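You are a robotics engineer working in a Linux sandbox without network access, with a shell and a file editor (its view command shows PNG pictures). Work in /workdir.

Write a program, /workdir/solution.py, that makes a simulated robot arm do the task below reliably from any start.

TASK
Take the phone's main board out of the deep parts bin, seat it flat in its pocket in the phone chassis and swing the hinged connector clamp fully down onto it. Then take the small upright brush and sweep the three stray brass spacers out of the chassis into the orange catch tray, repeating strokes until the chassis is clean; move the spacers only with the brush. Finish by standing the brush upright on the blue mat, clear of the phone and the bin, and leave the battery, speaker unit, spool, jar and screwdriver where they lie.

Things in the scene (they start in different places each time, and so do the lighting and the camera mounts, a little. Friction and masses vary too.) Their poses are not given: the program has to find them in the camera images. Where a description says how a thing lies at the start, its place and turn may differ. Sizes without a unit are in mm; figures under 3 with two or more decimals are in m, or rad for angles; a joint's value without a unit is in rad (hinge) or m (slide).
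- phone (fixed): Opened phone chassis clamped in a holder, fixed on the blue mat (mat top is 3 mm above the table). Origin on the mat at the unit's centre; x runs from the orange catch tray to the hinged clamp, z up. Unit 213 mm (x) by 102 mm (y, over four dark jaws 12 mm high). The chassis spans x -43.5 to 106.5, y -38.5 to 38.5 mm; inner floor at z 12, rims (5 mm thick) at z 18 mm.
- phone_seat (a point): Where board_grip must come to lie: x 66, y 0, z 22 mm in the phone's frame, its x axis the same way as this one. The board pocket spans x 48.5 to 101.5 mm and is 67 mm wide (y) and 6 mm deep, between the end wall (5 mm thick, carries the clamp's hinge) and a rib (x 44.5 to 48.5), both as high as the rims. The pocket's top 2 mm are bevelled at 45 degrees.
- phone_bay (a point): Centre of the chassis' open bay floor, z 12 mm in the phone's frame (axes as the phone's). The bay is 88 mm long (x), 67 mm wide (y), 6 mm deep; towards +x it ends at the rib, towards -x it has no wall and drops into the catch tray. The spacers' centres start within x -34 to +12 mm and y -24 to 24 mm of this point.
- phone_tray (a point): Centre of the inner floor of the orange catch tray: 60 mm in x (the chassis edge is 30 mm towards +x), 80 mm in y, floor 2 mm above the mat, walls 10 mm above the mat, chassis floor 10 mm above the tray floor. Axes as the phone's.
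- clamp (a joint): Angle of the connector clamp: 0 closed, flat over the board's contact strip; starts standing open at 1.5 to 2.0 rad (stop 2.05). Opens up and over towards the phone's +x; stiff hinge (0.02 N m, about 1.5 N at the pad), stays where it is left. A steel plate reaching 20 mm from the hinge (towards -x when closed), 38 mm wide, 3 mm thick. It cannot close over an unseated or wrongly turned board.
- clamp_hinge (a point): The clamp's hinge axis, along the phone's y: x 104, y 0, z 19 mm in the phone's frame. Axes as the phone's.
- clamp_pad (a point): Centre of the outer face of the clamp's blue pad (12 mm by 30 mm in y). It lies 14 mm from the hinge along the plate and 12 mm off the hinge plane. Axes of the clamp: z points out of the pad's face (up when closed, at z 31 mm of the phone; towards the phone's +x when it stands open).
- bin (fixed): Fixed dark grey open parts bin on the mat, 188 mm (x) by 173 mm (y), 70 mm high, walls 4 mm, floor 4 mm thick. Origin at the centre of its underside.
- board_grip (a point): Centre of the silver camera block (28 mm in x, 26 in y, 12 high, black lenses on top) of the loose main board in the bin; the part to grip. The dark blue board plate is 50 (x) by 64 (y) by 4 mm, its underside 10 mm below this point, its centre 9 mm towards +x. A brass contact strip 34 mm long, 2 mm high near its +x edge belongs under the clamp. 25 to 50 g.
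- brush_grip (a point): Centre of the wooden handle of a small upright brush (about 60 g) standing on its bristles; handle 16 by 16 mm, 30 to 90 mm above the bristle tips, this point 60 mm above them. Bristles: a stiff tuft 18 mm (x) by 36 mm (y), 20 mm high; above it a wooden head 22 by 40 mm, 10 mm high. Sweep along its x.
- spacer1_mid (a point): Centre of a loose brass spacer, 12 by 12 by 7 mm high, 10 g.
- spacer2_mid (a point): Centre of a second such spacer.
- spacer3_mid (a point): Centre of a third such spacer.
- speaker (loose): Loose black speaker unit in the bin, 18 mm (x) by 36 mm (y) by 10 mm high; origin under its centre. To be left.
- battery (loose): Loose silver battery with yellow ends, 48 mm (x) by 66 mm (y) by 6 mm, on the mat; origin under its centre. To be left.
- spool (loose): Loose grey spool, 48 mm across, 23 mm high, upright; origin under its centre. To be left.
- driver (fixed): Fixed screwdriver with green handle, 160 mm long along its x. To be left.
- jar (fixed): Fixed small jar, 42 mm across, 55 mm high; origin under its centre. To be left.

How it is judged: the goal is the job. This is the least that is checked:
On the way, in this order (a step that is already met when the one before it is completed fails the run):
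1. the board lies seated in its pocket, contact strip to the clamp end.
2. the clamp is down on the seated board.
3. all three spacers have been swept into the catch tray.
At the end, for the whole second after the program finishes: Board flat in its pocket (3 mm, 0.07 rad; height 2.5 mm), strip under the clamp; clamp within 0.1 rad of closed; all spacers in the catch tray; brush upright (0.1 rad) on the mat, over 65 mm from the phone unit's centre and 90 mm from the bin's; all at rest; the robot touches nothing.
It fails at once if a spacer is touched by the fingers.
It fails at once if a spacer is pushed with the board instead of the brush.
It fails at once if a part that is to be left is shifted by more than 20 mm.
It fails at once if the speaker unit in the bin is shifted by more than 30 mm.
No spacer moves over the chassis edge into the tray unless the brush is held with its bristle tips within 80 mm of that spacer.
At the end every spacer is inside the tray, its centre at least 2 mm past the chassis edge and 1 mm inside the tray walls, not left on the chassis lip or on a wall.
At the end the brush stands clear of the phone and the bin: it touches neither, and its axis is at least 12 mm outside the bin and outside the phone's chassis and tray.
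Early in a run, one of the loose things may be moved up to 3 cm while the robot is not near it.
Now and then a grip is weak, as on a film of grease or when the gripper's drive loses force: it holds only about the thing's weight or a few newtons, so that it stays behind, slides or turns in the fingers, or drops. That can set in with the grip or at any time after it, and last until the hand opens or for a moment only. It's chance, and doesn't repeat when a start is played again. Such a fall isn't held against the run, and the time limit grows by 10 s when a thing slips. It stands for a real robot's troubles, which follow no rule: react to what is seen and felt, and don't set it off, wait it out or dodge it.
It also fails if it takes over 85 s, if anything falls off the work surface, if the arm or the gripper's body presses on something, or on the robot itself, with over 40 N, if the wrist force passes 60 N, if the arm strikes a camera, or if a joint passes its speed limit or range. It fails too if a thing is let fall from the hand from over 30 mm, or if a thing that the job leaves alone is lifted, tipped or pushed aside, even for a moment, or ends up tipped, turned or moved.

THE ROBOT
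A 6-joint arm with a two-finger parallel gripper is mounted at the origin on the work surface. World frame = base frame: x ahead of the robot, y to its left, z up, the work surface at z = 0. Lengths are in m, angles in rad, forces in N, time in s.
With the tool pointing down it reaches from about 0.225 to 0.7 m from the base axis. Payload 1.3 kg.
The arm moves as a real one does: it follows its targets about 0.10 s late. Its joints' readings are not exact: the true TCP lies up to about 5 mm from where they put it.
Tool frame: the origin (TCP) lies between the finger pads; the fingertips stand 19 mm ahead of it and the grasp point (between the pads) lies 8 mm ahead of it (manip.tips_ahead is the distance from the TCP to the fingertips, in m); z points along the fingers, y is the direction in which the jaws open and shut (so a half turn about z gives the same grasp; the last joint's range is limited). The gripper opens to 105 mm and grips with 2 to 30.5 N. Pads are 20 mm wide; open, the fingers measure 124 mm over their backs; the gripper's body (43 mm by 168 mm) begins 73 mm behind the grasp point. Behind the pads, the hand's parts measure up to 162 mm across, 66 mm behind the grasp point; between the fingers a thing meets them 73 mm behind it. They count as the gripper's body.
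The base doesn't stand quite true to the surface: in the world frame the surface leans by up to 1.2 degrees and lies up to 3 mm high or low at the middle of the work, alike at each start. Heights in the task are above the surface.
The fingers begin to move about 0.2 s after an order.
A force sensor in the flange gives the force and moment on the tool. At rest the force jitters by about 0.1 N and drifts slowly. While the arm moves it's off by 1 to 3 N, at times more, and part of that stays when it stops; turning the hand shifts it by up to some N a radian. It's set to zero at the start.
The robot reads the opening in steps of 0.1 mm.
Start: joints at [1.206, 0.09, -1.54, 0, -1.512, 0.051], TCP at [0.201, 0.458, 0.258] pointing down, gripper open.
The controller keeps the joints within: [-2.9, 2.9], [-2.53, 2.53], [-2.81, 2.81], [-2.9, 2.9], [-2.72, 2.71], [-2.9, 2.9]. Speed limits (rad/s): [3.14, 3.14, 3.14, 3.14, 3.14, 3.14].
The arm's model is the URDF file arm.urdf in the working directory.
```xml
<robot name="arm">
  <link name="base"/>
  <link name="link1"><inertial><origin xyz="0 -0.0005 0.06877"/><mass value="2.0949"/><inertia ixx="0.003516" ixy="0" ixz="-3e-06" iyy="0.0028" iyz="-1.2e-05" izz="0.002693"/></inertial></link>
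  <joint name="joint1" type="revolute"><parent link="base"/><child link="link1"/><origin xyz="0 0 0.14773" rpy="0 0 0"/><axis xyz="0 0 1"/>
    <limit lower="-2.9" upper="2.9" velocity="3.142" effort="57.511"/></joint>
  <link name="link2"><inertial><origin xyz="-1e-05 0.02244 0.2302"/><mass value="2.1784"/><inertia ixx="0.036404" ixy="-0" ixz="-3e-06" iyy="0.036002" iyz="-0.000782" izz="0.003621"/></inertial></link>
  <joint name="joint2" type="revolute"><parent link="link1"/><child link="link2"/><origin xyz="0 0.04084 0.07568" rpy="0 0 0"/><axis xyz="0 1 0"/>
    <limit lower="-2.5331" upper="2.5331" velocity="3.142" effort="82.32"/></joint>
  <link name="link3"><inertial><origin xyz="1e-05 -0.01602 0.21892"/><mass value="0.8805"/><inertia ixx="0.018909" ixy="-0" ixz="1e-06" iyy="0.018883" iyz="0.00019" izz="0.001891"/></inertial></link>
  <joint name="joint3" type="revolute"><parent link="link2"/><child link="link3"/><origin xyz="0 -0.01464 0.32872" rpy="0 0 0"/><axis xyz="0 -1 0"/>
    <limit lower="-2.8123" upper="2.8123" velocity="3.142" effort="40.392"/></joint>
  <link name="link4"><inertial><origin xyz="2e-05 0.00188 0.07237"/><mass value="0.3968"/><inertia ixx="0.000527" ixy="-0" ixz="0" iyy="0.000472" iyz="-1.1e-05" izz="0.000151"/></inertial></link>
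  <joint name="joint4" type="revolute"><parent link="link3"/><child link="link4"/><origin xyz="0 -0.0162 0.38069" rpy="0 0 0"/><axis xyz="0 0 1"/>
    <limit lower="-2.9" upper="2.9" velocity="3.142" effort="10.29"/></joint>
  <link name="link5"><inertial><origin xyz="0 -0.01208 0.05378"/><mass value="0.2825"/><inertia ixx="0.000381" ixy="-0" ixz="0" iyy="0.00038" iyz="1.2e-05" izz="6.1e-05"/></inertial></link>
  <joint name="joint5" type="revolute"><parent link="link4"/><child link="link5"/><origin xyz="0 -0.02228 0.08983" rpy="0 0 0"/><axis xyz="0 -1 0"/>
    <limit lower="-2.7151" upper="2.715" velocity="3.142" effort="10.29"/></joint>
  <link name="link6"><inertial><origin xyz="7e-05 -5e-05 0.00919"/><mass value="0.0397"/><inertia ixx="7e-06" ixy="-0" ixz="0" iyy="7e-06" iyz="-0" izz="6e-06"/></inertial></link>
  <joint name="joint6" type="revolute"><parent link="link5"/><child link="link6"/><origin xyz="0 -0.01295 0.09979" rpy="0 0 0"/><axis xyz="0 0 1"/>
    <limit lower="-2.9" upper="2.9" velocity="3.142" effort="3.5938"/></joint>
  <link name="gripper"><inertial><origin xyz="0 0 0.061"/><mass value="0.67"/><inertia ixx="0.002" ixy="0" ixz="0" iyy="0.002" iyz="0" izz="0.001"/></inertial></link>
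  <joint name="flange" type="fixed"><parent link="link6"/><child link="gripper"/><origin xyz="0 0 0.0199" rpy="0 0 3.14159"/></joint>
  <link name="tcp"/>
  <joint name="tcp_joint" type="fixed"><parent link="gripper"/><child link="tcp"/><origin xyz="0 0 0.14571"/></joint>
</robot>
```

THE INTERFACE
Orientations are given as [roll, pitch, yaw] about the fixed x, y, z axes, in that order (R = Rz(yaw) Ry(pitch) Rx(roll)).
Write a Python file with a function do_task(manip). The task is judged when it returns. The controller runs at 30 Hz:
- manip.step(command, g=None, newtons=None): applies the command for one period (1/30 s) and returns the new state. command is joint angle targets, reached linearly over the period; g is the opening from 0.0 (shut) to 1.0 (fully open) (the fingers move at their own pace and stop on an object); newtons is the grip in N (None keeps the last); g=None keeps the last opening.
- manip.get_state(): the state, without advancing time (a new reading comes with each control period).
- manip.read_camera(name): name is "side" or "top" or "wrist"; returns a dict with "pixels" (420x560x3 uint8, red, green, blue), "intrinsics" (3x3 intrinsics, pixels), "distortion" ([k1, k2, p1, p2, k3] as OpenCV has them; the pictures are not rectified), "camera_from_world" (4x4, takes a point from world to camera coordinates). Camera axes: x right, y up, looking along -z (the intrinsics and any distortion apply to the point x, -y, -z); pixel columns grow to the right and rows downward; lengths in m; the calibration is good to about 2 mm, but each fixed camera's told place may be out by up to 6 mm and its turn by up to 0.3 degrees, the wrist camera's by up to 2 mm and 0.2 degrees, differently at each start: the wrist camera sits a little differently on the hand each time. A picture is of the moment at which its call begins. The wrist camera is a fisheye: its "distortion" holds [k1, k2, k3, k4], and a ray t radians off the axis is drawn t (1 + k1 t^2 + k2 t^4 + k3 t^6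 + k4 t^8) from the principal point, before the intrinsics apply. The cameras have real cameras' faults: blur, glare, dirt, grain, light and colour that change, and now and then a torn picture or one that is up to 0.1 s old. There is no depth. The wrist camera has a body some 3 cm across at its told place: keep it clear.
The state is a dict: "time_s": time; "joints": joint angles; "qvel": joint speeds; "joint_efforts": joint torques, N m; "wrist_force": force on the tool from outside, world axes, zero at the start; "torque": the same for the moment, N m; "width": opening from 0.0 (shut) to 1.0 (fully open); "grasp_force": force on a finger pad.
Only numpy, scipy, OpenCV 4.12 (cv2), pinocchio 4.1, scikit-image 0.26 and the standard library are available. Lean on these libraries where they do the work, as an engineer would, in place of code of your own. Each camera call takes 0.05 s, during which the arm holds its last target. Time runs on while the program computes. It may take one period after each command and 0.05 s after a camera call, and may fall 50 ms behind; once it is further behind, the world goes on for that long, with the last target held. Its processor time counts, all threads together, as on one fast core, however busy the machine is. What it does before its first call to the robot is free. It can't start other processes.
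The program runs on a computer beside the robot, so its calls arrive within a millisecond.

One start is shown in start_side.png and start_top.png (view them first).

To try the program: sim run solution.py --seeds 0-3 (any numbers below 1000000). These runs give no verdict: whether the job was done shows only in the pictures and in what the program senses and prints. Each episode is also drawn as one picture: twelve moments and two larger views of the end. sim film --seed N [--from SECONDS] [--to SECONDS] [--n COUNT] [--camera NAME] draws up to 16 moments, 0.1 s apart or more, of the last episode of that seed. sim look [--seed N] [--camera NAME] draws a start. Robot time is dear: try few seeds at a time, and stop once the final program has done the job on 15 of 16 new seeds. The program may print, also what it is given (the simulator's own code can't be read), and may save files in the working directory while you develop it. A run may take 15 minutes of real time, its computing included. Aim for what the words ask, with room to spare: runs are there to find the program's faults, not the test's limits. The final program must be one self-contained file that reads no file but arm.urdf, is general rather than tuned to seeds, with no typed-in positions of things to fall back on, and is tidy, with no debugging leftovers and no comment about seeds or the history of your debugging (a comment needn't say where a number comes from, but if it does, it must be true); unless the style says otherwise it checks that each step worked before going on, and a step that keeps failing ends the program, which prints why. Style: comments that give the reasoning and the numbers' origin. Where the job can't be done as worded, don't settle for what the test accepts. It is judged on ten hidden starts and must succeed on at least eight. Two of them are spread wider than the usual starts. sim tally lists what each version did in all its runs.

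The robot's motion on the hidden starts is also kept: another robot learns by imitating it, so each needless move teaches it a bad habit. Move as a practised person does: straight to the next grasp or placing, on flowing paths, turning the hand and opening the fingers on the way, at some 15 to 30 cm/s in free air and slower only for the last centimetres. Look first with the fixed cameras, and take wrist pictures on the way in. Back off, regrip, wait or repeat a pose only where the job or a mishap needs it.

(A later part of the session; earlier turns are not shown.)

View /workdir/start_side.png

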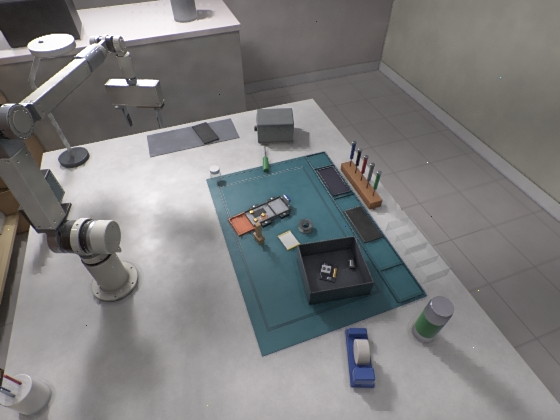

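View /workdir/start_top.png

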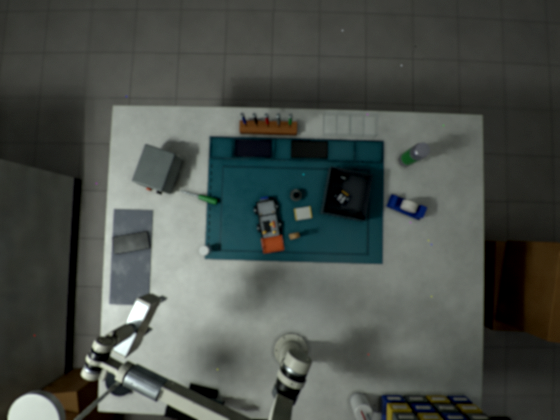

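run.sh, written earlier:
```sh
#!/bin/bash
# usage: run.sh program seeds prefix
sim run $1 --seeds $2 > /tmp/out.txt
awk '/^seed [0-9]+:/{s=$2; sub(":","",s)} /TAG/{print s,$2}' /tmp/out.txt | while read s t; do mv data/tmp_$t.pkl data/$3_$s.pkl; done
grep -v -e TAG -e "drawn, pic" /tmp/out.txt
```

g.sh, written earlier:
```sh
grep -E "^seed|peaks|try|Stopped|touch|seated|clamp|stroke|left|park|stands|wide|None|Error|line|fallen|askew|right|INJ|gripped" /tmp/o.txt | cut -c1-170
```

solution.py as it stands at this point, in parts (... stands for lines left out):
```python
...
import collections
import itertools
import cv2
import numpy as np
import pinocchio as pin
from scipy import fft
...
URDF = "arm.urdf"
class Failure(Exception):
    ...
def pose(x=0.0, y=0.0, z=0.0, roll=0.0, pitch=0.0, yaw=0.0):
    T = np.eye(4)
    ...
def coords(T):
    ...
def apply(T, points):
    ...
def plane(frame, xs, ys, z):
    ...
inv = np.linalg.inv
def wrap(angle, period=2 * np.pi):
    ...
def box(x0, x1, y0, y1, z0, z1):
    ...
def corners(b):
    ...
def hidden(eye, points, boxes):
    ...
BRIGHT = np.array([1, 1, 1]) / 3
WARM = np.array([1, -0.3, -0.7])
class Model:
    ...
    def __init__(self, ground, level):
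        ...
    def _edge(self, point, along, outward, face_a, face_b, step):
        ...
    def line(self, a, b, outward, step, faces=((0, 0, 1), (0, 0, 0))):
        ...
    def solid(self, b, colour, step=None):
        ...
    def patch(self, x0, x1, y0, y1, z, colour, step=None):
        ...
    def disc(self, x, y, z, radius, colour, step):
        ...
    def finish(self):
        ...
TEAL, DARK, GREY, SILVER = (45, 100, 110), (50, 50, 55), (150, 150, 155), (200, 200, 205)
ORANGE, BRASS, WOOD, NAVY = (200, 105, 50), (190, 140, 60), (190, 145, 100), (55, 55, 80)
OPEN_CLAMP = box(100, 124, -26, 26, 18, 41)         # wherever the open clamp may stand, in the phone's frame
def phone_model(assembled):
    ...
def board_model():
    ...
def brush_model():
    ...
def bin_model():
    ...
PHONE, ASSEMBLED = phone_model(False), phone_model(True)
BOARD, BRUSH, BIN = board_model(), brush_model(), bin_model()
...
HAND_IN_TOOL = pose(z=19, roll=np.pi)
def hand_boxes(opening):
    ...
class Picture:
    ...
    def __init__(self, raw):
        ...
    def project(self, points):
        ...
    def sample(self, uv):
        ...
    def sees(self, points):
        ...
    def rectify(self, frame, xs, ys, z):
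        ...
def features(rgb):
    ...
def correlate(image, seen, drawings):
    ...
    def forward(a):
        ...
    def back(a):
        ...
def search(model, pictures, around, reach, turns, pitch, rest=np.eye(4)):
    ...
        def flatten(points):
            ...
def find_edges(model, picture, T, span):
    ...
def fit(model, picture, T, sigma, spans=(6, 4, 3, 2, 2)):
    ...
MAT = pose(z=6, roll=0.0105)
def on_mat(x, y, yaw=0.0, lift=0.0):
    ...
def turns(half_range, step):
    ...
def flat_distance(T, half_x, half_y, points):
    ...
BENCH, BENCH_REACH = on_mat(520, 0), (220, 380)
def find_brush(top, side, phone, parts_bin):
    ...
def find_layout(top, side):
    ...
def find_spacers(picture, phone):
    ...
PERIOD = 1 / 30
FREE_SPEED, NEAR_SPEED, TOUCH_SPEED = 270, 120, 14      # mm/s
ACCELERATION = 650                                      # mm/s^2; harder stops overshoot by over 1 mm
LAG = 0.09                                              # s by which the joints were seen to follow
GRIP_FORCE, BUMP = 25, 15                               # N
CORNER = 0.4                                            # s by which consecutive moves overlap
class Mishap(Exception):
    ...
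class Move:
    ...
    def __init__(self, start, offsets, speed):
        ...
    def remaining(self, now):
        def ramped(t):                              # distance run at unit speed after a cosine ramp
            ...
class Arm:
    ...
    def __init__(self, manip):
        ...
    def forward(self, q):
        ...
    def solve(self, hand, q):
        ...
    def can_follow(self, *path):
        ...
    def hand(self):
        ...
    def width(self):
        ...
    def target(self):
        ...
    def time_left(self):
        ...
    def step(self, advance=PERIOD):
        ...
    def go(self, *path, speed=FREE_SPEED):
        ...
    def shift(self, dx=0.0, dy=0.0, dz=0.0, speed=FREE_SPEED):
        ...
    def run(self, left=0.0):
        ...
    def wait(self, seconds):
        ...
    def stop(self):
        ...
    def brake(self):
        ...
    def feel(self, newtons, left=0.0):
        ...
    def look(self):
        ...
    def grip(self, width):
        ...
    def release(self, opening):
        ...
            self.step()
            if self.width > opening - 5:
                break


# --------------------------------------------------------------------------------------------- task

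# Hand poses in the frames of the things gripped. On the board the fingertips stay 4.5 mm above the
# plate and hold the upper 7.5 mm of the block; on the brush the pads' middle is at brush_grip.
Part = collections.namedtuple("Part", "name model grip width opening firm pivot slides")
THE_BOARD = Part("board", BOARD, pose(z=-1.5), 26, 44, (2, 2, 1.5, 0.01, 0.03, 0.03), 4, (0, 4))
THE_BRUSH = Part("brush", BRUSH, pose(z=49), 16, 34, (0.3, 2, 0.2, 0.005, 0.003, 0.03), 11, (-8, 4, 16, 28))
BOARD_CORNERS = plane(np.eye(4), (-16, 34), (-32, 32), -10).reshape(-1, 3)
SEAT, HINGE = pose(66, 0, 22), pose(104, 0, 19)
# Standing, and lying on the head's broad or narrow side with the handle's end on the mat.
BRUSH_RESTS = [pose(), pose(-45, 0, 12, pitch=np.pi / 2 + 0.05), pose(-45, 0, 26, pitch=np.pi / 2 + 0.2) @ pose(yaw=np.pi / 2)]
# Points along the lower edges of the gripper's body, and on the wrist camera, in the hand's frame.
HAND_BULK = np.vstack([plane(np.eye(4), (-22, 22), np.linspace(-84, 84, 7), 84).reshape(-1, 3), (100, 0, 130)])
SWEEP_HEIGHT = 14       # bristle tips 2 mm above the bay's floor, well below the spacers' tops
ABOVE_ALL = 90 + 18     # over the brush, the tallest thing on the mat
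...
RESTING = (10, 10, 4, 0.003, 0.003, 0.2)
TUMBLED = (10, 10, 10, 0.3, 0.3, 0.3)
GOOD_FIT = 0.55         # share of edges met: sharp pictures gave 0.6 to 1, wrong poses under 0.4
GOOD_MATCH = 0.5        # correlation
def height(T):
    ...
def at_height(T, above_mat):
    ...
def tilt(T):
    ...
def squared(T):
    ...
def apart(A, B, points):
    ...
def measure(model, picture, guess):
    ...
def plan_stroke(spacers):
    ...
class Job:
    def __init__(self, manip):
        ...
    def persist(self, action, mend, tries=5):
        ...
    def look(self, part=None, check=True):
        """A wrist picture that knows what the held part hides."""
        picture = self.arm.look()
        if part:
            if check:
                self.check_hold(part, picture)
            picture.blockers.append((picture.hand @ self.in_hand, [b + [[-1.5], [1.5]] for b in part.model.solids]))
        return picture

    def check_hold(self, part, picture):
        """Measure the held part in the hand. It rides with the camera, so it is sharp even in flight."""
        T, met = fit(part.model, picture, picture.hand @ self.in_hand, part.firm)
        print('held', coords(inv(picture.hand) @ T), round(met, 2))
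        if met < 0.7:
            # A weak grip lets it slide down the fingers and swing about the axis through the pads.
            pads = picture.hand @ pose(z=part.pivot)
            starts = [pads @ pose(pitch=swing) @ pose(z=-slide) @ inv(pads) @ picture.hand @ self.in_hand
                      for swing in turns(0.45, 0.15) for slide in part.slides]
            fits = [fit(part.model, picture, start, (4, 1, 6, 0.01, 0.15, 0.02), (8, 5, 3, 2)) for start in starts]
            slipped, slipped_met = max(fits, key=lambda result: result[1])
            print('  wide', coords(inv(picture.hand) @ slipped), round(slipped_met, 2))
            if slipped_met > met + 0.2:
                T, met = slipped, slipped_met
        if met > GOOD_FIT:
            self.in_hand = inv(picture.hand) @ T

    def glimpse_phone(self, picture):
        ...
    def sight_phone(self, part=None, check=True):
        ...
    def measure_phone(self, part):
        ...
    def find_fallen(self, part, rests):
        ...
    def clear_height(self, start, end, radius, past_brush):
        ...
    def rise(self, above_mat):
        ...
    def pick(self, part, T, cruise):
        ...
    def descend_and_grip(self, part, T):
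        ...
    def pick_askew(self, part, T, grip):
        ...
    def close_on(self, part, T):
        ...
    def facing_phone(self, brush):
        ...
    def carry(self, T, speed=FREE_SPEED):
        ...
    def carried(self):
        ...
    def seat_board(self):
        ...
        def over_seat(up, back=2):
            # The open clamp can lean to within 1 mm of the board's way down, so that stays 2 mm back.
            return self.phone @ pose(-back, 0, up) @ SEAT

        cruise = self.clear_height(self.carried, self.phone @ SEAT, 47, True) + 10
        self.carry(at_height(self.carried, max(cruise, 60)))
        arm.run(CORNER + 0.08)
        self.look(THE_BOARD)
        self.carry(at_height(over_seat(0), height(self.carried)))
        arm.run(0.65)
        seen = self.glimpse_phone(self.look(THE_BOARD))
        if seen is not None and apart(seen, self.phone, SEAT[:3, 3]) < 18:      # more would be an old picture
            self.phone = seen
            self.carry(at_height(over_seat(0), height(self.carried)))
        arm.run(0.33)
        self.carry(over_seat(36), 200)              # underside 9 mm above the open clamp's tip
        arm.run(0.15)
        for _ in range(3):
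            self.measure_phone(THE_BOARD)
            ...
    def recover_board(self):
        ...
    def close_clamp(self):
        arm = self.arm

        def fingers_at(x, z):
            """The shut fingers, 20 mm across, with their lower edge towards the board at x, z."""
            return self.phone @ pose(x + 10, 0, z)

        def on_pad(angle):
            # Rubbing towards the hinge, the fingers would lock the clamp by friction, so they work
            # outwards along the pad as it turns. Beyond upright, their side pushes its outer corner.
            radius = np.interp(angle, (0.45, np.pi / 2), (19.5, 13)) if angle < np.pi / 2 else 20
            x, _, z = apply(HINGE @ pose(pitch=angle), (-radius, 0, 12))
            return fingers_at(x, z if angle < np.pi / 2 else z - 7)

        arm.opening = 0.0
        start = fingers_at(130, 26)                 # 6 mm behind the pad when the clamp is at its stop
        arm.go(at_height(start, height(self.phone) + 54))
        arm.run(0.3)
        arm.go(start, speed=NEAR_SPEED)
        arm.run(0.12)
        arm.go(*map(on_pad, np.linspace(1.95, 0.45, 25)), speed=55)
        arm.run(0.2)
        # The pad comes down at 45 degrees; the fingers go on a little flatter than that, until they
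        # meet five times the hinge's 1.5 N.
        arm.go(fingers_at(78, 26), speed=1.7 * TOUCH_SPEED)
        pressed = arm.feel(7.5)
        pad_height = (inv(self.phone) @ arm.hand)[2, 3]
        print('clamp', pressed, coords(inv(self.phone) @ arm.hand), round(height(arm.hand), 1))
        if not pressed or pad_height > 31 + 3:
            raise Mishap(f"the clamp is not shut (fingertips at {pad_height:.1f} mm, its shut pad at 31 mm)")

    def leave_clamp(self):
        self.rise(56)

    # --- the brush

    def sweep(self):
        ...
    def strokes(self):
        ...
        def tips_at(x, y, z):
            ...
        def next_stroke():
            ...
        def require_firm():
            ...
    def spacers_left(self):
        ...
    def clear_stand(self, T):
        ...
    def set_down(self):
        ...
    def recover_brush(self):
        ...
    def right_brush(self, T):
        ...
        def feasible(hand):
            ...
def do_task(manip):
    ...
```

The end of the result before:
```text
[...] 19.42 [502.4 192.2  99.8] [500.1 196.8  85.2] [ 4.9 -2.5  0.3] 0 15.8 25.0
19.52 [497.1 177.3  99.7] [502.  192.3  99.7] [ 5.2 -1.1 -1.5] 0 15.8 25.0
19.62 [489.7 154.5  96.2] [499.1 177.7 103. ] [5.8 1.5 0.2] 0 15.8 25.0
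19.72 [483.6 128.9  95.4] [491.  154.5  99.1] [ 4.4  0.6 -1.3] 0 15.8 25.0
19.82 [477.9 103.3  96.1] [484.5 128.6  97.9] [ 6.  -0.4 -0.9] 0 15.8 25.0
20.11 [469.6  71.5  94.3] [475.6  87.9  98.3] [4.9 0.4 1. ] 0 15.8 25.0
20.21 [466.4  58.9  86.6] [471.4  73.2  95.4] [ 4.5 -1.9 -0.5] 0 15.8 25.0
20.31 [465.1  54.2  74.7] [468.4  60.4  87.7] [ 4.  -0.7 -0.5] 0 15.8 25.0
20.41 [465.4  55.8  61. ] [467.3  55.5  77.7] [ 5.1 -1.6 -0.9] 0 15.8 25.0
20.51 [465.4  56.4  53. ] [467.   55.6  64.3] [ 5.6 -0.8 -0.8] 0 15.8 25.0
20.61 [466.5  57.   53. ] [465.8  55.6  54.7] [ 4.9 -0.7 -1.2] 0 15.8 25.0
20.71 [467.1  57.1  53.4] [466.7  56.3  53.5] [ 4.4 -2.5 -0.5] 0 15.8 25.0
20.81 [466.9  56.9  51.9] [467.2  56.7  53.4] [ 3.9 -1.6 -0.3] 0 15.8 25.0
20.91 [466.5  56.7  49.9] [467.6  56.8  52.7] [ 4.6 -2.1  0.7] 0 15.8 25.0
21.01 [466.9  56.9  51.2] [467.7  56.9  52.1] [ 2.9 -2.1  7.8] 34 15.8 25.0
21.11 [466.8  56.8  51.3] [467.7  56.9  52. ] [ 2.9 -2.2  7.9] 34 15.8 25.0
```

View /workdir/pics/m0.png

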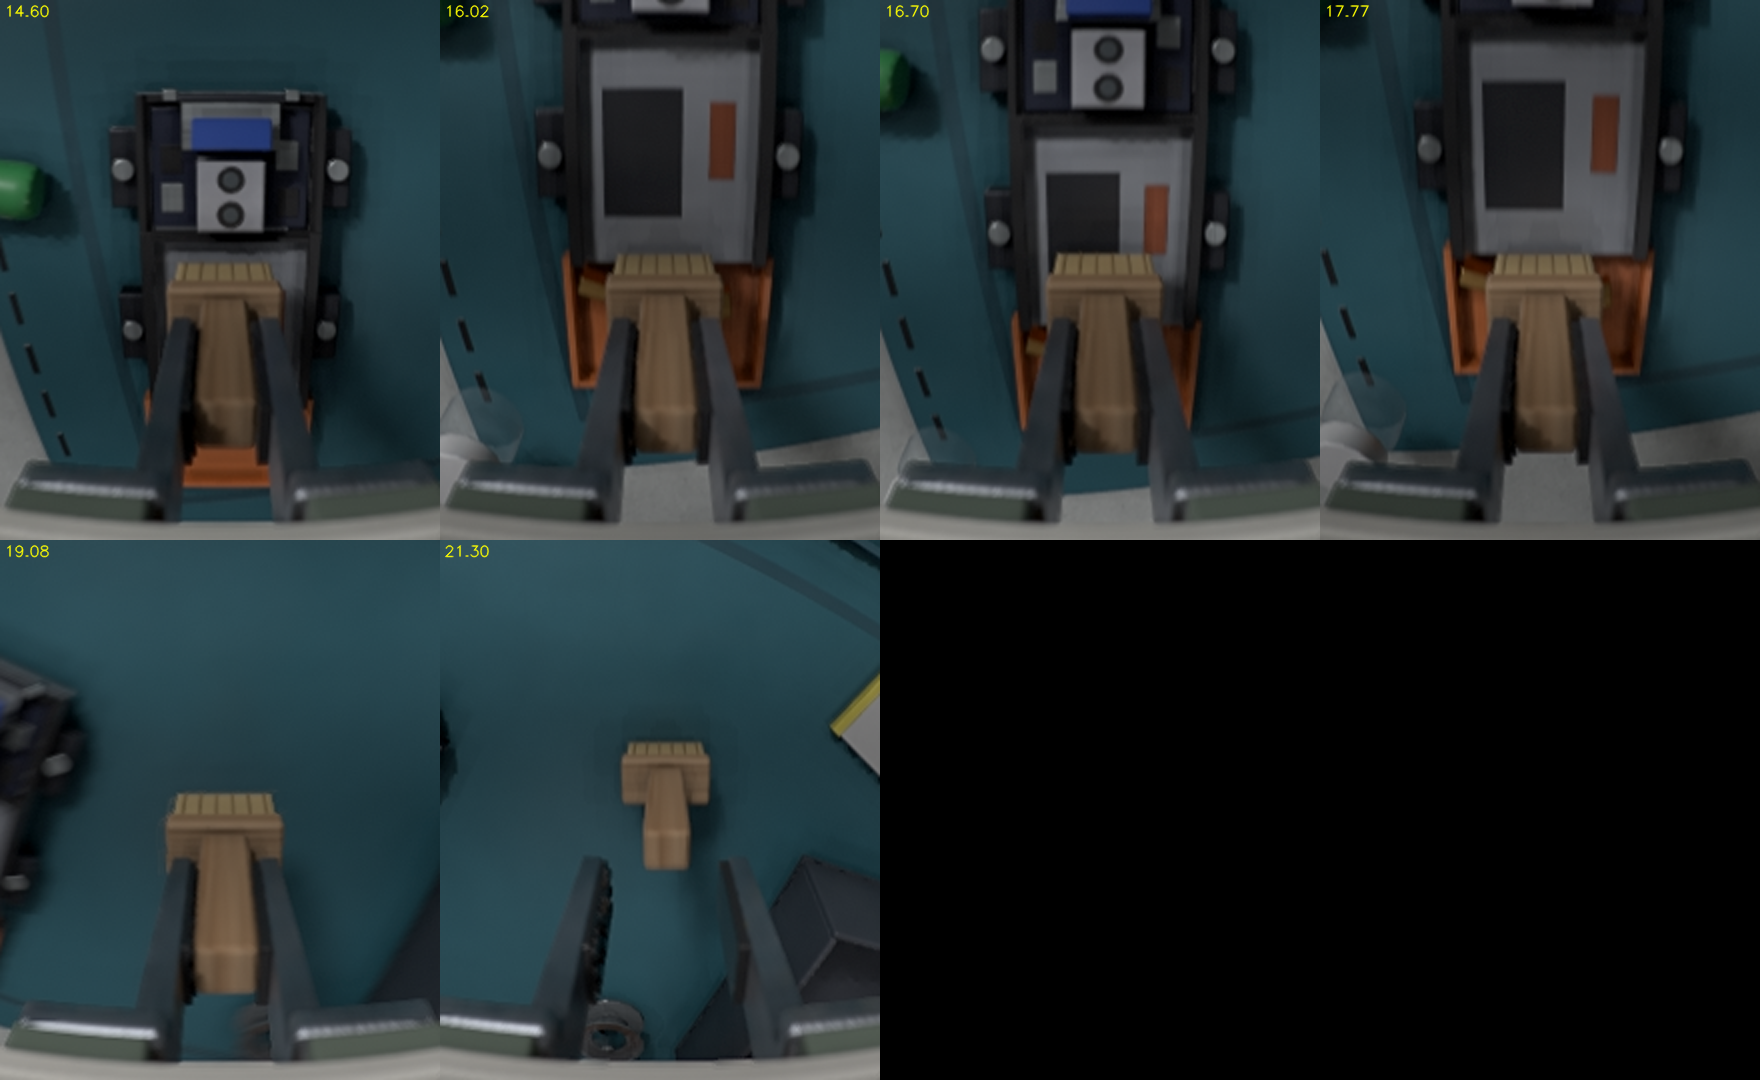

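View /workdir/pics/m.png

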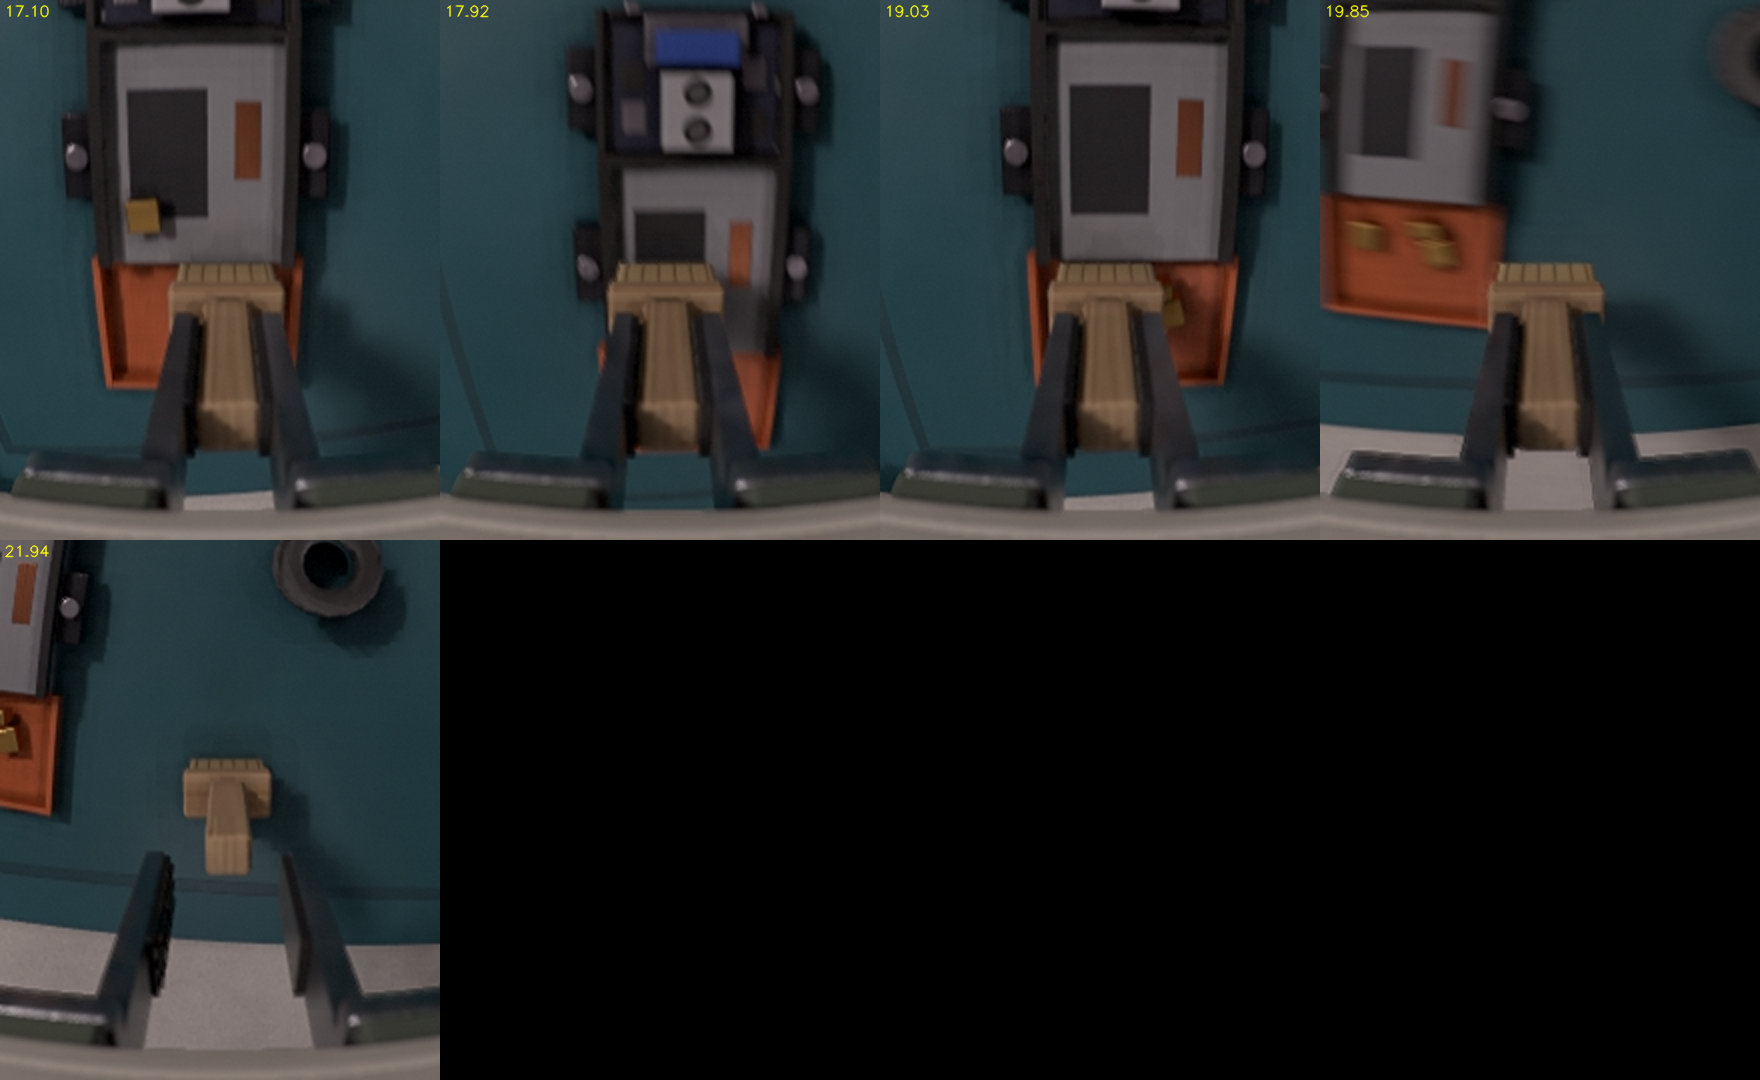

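```bash
cd /workdir; python3 - <<'E'
s=open('solution.py').read()
def rep(a,b):
    global s
    assert s.count(a)==1,(s.count(a),a)
    s=s.replace(a,b)
def between(a,b,new):
    global s
    i=s.index(a); j=s.index(b,i) if b else len(s); s=s[:i]+new+s[j:]
between("        # The pad comes down at 45","    def leave_clamp",'''        # The pad comes down at 45 degrees, and so do the fingers. Friction can put 7 N on them before the
        # end, so shut means: pushing with twice the hinge's 1.5 N, at the shut pad's height, and stalled.
        arm.go(fingers_at(78, 24), speed=1.8 * TOUCH_SPEED)
        rest, heights = np.median(arm.forces, axis=0)[2], []
        while arm.moves:
            arm.step()
            heights.append((inv(self.phone) @ arm.hand)[2, 3])
            if arm.forces[-1][2] - rest > 3 and heights[-1] < 31 + 2 and np.ptp(heights[-4:]) < 0.3:
                print('clamp', coords(inv(self.phone) @ arm.hand), round(height(arm.hand), 1))
                return arm.stop()
        raise Mishap(f"the clamp is not shut (fingertips at {heights[-1]:.1f} mm, its shut pad at 31 mm)")

''')
rep("fingers_at(130, 26) ","fingers_at(130, 27) ")
rep("        if met < 0.7:\n","        if met < 0.6:\n")
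rep("            if slipped_met > met + 0.2:","            if slipped_met > max(met + 0.3, 0.75):  # a wrong pose among so many tries can reach 0.7")
rep("[b + [[-1.5], [1.5]] for b in part.model.solids]))","[b + part.halo for b in part.model.solids]))")
between('Part = collections','BOARD_CORNERS','''Part = collections.namedtuple("Part", [
    "name", "model",
    "grip",             # the hand's pose in the part's frame
    "width", "opening",  # of the fingers on the part, and on the way to it
    "firm",             # how far a firm grip lets it be from where it is expected, as for fit()
    "pivot", "slides",  # height above the fingertips about which a weak grip lets it swing; slides to try
    "halo",             # how much more than its own boxes it is taken to hide
])
# The fingertips stay 5.5 mm above the board's plate, clear of its chips, and hold the block's upper half.
THE_BOARD = Part("board", BOARD, pose(z=-0.5), 26, 44, (2, 2, 1.5, 0.01, 0.03, 0.03), 4, (0, 4),
                 box(-1.5, 1.5, -1.5, 1.5, -1.5, 1.5))
# The pads' middle is at brush_grip. Bristles are as yellow as brass, and trail if the grip gives.
THE_BRUSH = Part("brush", BRUSH, pose(z=49), 16, 34, (0.3, 2, 0.2, 0.005, 0.003, 0.03), 11, (-8, 4, 16, 28),
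                 box(-1.5, 6, -1.5, 1.5, -1.5, 1.5))
''')
between("# Hand poses in the frames","Part = collections","")
open('solution.py','w').write(s)
E
dev/run.sh dev/rec.py 12-17 run > /tmp/o.txt; sh dev/g.sh
```

```text
seed 12: ran (20.38 s)
  peaks (forces smoothed over 0.04 s; joint_speed as a share of its limit): {'wrist_N': 10.22, 'joint_speed': 0.43}
    4.18 gripped [ 1.001  0.066  2.545  0.001 -0.004 -0.   ] 12.2 25.63635065676756 24.994699358940125
    8.08 touch [ 0.672  0.411  0.244  0.001 -0.002  0.   ]
    8.68 seated [ 1.172  0.589  0.5    0.003 -0.009 -0.001] [1.283 0.632 0.888] 0.9574468085106383
    10.90 clamp [93.665  0.377 29.533  0.002 -0.005 -0.001] 29.8
    13.13 gripped [  0.622  -0.936 -47.83   -0.     -0.002  -0.002] 48.3 15.810965162764136 24.965671598911285
    14.18 stroke 32.5 2.0
    16.22 left []
    17.98 park [ 1.658 -0.803 17.945 -0.001 -0.003  0.003]
    18.88 stands [ 2.069 -6.039  0.078 -0.     0.004  0.025] 0.945054945054945
seed 13: ran (23.67 s)
  peaks (forces smoothed over 0.04 s; joint_speed as a share of its limit): {'wrist_N': 9.99, 'joint_speed': 0.45}
    4.42 gripped [ 1.469  0.434  2.896  0.002 -0.004 -0.001] 12.2 25.63635065676756 24.957273602485657
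    7.98 touch [ 0.511  0.253  1.118  0.    -0.002  0.   ]
    8.58 seated [ 0.496  0.159  0.54  -0.01   0.008  0.004] [0.548 0.2   0.987] 0.8938053097345132
    10.77 clamp [93.761  0.301 29.785  0.002 -0.004 -0.001] 29.7
    13.62 gripped [  0.604   0.013 -48.13   -0.001  -0.001   0.001] 48.1 15.810965162764136 24.965340793132782
    15.00 stroke 32.5 -12.5
    17.03 left [array([-30.,  21.])]
    17.22 stroke -6.5 12.5
    18.83 left []
    21.17 park [ 0.456 -0.389 -0.007 -0.001 -0.001 -0.   ]
    22.17 stands [ 1.062 -0.742  0.684 -0.004  0.003 -0.   ] 0.9565217391304348
seed 14: ran (22.55 s, 0.17 s of it while the program computed)
  peaks (forces smoothed over 0.04 s; joint_speed as a share of its limit): {'wrist_N': 10.26, 'joint_speed': 0.49}
    4.25 gripped [ 0.69  -0.782  2.74  -0.002 -0.003  0.   ] 12.0 25.63635065676756 25.000636875629425
    7.72 touch [ 0.645  0.109  0.612 -0.    -0.002  0.   ]
    8.32 seated [0.969 0.128 0.379 0.008 0.    0.   ] [0.974 0.213 0.63 ] 0.9393939393939394
    10.50 clamp [93.783  0.491 29.924  0.001 -0.004  0.   ] 29.7
    13.00 gripped [  1.145  -0.842 -47.322  -0.003  -0.002   0.   ] 47.2 15.810965162764136 24.967629611492157
    14.02   wide [-13.192  -1.33  -54.699  -0.005   0.311  -0.004] 0.71
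    14.02 stroke 29.5 -12.5
    16.18 left [array([-19.,  23.])]
    16.37 stroke 4.5 12.5
    18.15 left []
    20.05 park [ 0.224 -0.671 -0.075 -0.001 -0.001 -0.001]
    21.05 stands [ 0.524 -0.794  0.266  0.001  0.005  0.   ] 0.9555555555555556
seed 15: ran (22.57 s)
  peaks (forces smoothed over 0.04 s; joint_speed as a share of its limit): {'wrist_N': 12.34, 'joint_speed': 0.51}
    3.42 gripped [ 1.202  0.333  2.731  0.002 -0.004 -0.   ] 12.1 25.63635065676756 24.90762859582901
    7.28 touch [ 0.343  0.146  0.564 -0.    -0.001  0.   ]
    7.88 seated [ 1.065  0.075  0.642 -0.002  0.005  0.006] [1.22  0.271 0.805] 0.8585858585858586
    10.10 clamp [92.824 -0.331 29.258 -0.001 -0.003 -0.   ] 31.2
    12.85 gripped [  0.513   0.389 -48.008   0.001  -0.001  -0.   ] 50.1 15.810965162764136 24.921656548976898
    14.13 stroke 32.5 -11.5
    16.13 left [array([-27.,  18.])]
    16.32 stroke -3.5 12.5
    17.97 left []
    20.07 park [-0.036  0.438 -0.224  0.    -0.001  0.001]
    21.07 stands [ 0.208  0.851 -0.453 -0.002  0.002  0.001] 0.9222222222222223
seed 16: ran (23.82 s)
  peaks (forces smoothed over 0.04 s; joint_speed as a share of its limit): {'wrist_N': 10.18, 'joint_speed': 0.38}
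    4.38 gripped [ 1.172 -0.25   2.744  0.    -0.004 -0.   ] 11.9 25.63635065676756 24.970941245555878
    8.35 touch [ 1.586  0.377  0.364  0.001 -0.003 -0.   ]
    8.95 seated [1.938 0.519 0.439 0.004 0.002 0.   ] [1.925 0.571 0.612] 1.0
    11.13 clamp [93.132  0.38  29.711  0.001 -0.002 -0.   ] 29.8
    13.53 gripped [ -0.31   -0.987 -48.21   -0.     -0.001  -0.002] 48.5 15.810965162764136 24.931916892528534
    14.88 stroke 28.5 12.5
    16.88 left [array([-26., -17.])]
    17.07 stroke -2.5 -12.5
    18.75 left []
    21.32 park [ 0.56  -0.68  -0.738 -0.001 -0.002 -0.001]
    22.32 stands [ 1.018 -0.96   0.068 -0.003  0.007  0.007] 0.9555555555555556
seed 17: ran (21.62 s)
  peaks (forces smoothed over 0.04 s; joint_speed as a share of its limit): {'wrist_N': 8.36, 'joint_speed': 0.3}
    3.28 gripped [ 0.911  0.726  2.51   0.003 -0.002 -0.001] 12.2 25.63635065676756 24.999646246433258
    6.98 touch [ 0.914 -0.049  0.909 -0.001 -0.003  0.   ]
    7.58 seated [ 1.247 -0.16   0.189 -0.004 -0.016 -0.005] [1.577 0.373 0.869] 1.0
    9.77 clamp [93.538 -0.494 29.6   -0.001 -0.003 -0.   ] 30.8
    12.03 gripped [  0.753   0.305 -47.36   -0.     -0.002   0.   ] 48.7 15.810965162764136 24.97753232717514
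    13.05 stroke 32.5 9.5
    15.08 left [array([-26., -19.])]
    15.27 stroke -2.5 -12.5
    16.92 left []
    19.12 park [ 0.864 -0.028 -0.405 -0.    -0.002  0.   ]
    20.12 stands [ 1.541 -0.283 -0.037 -0.005  0.006  0.004] 0.9444444444444444
```

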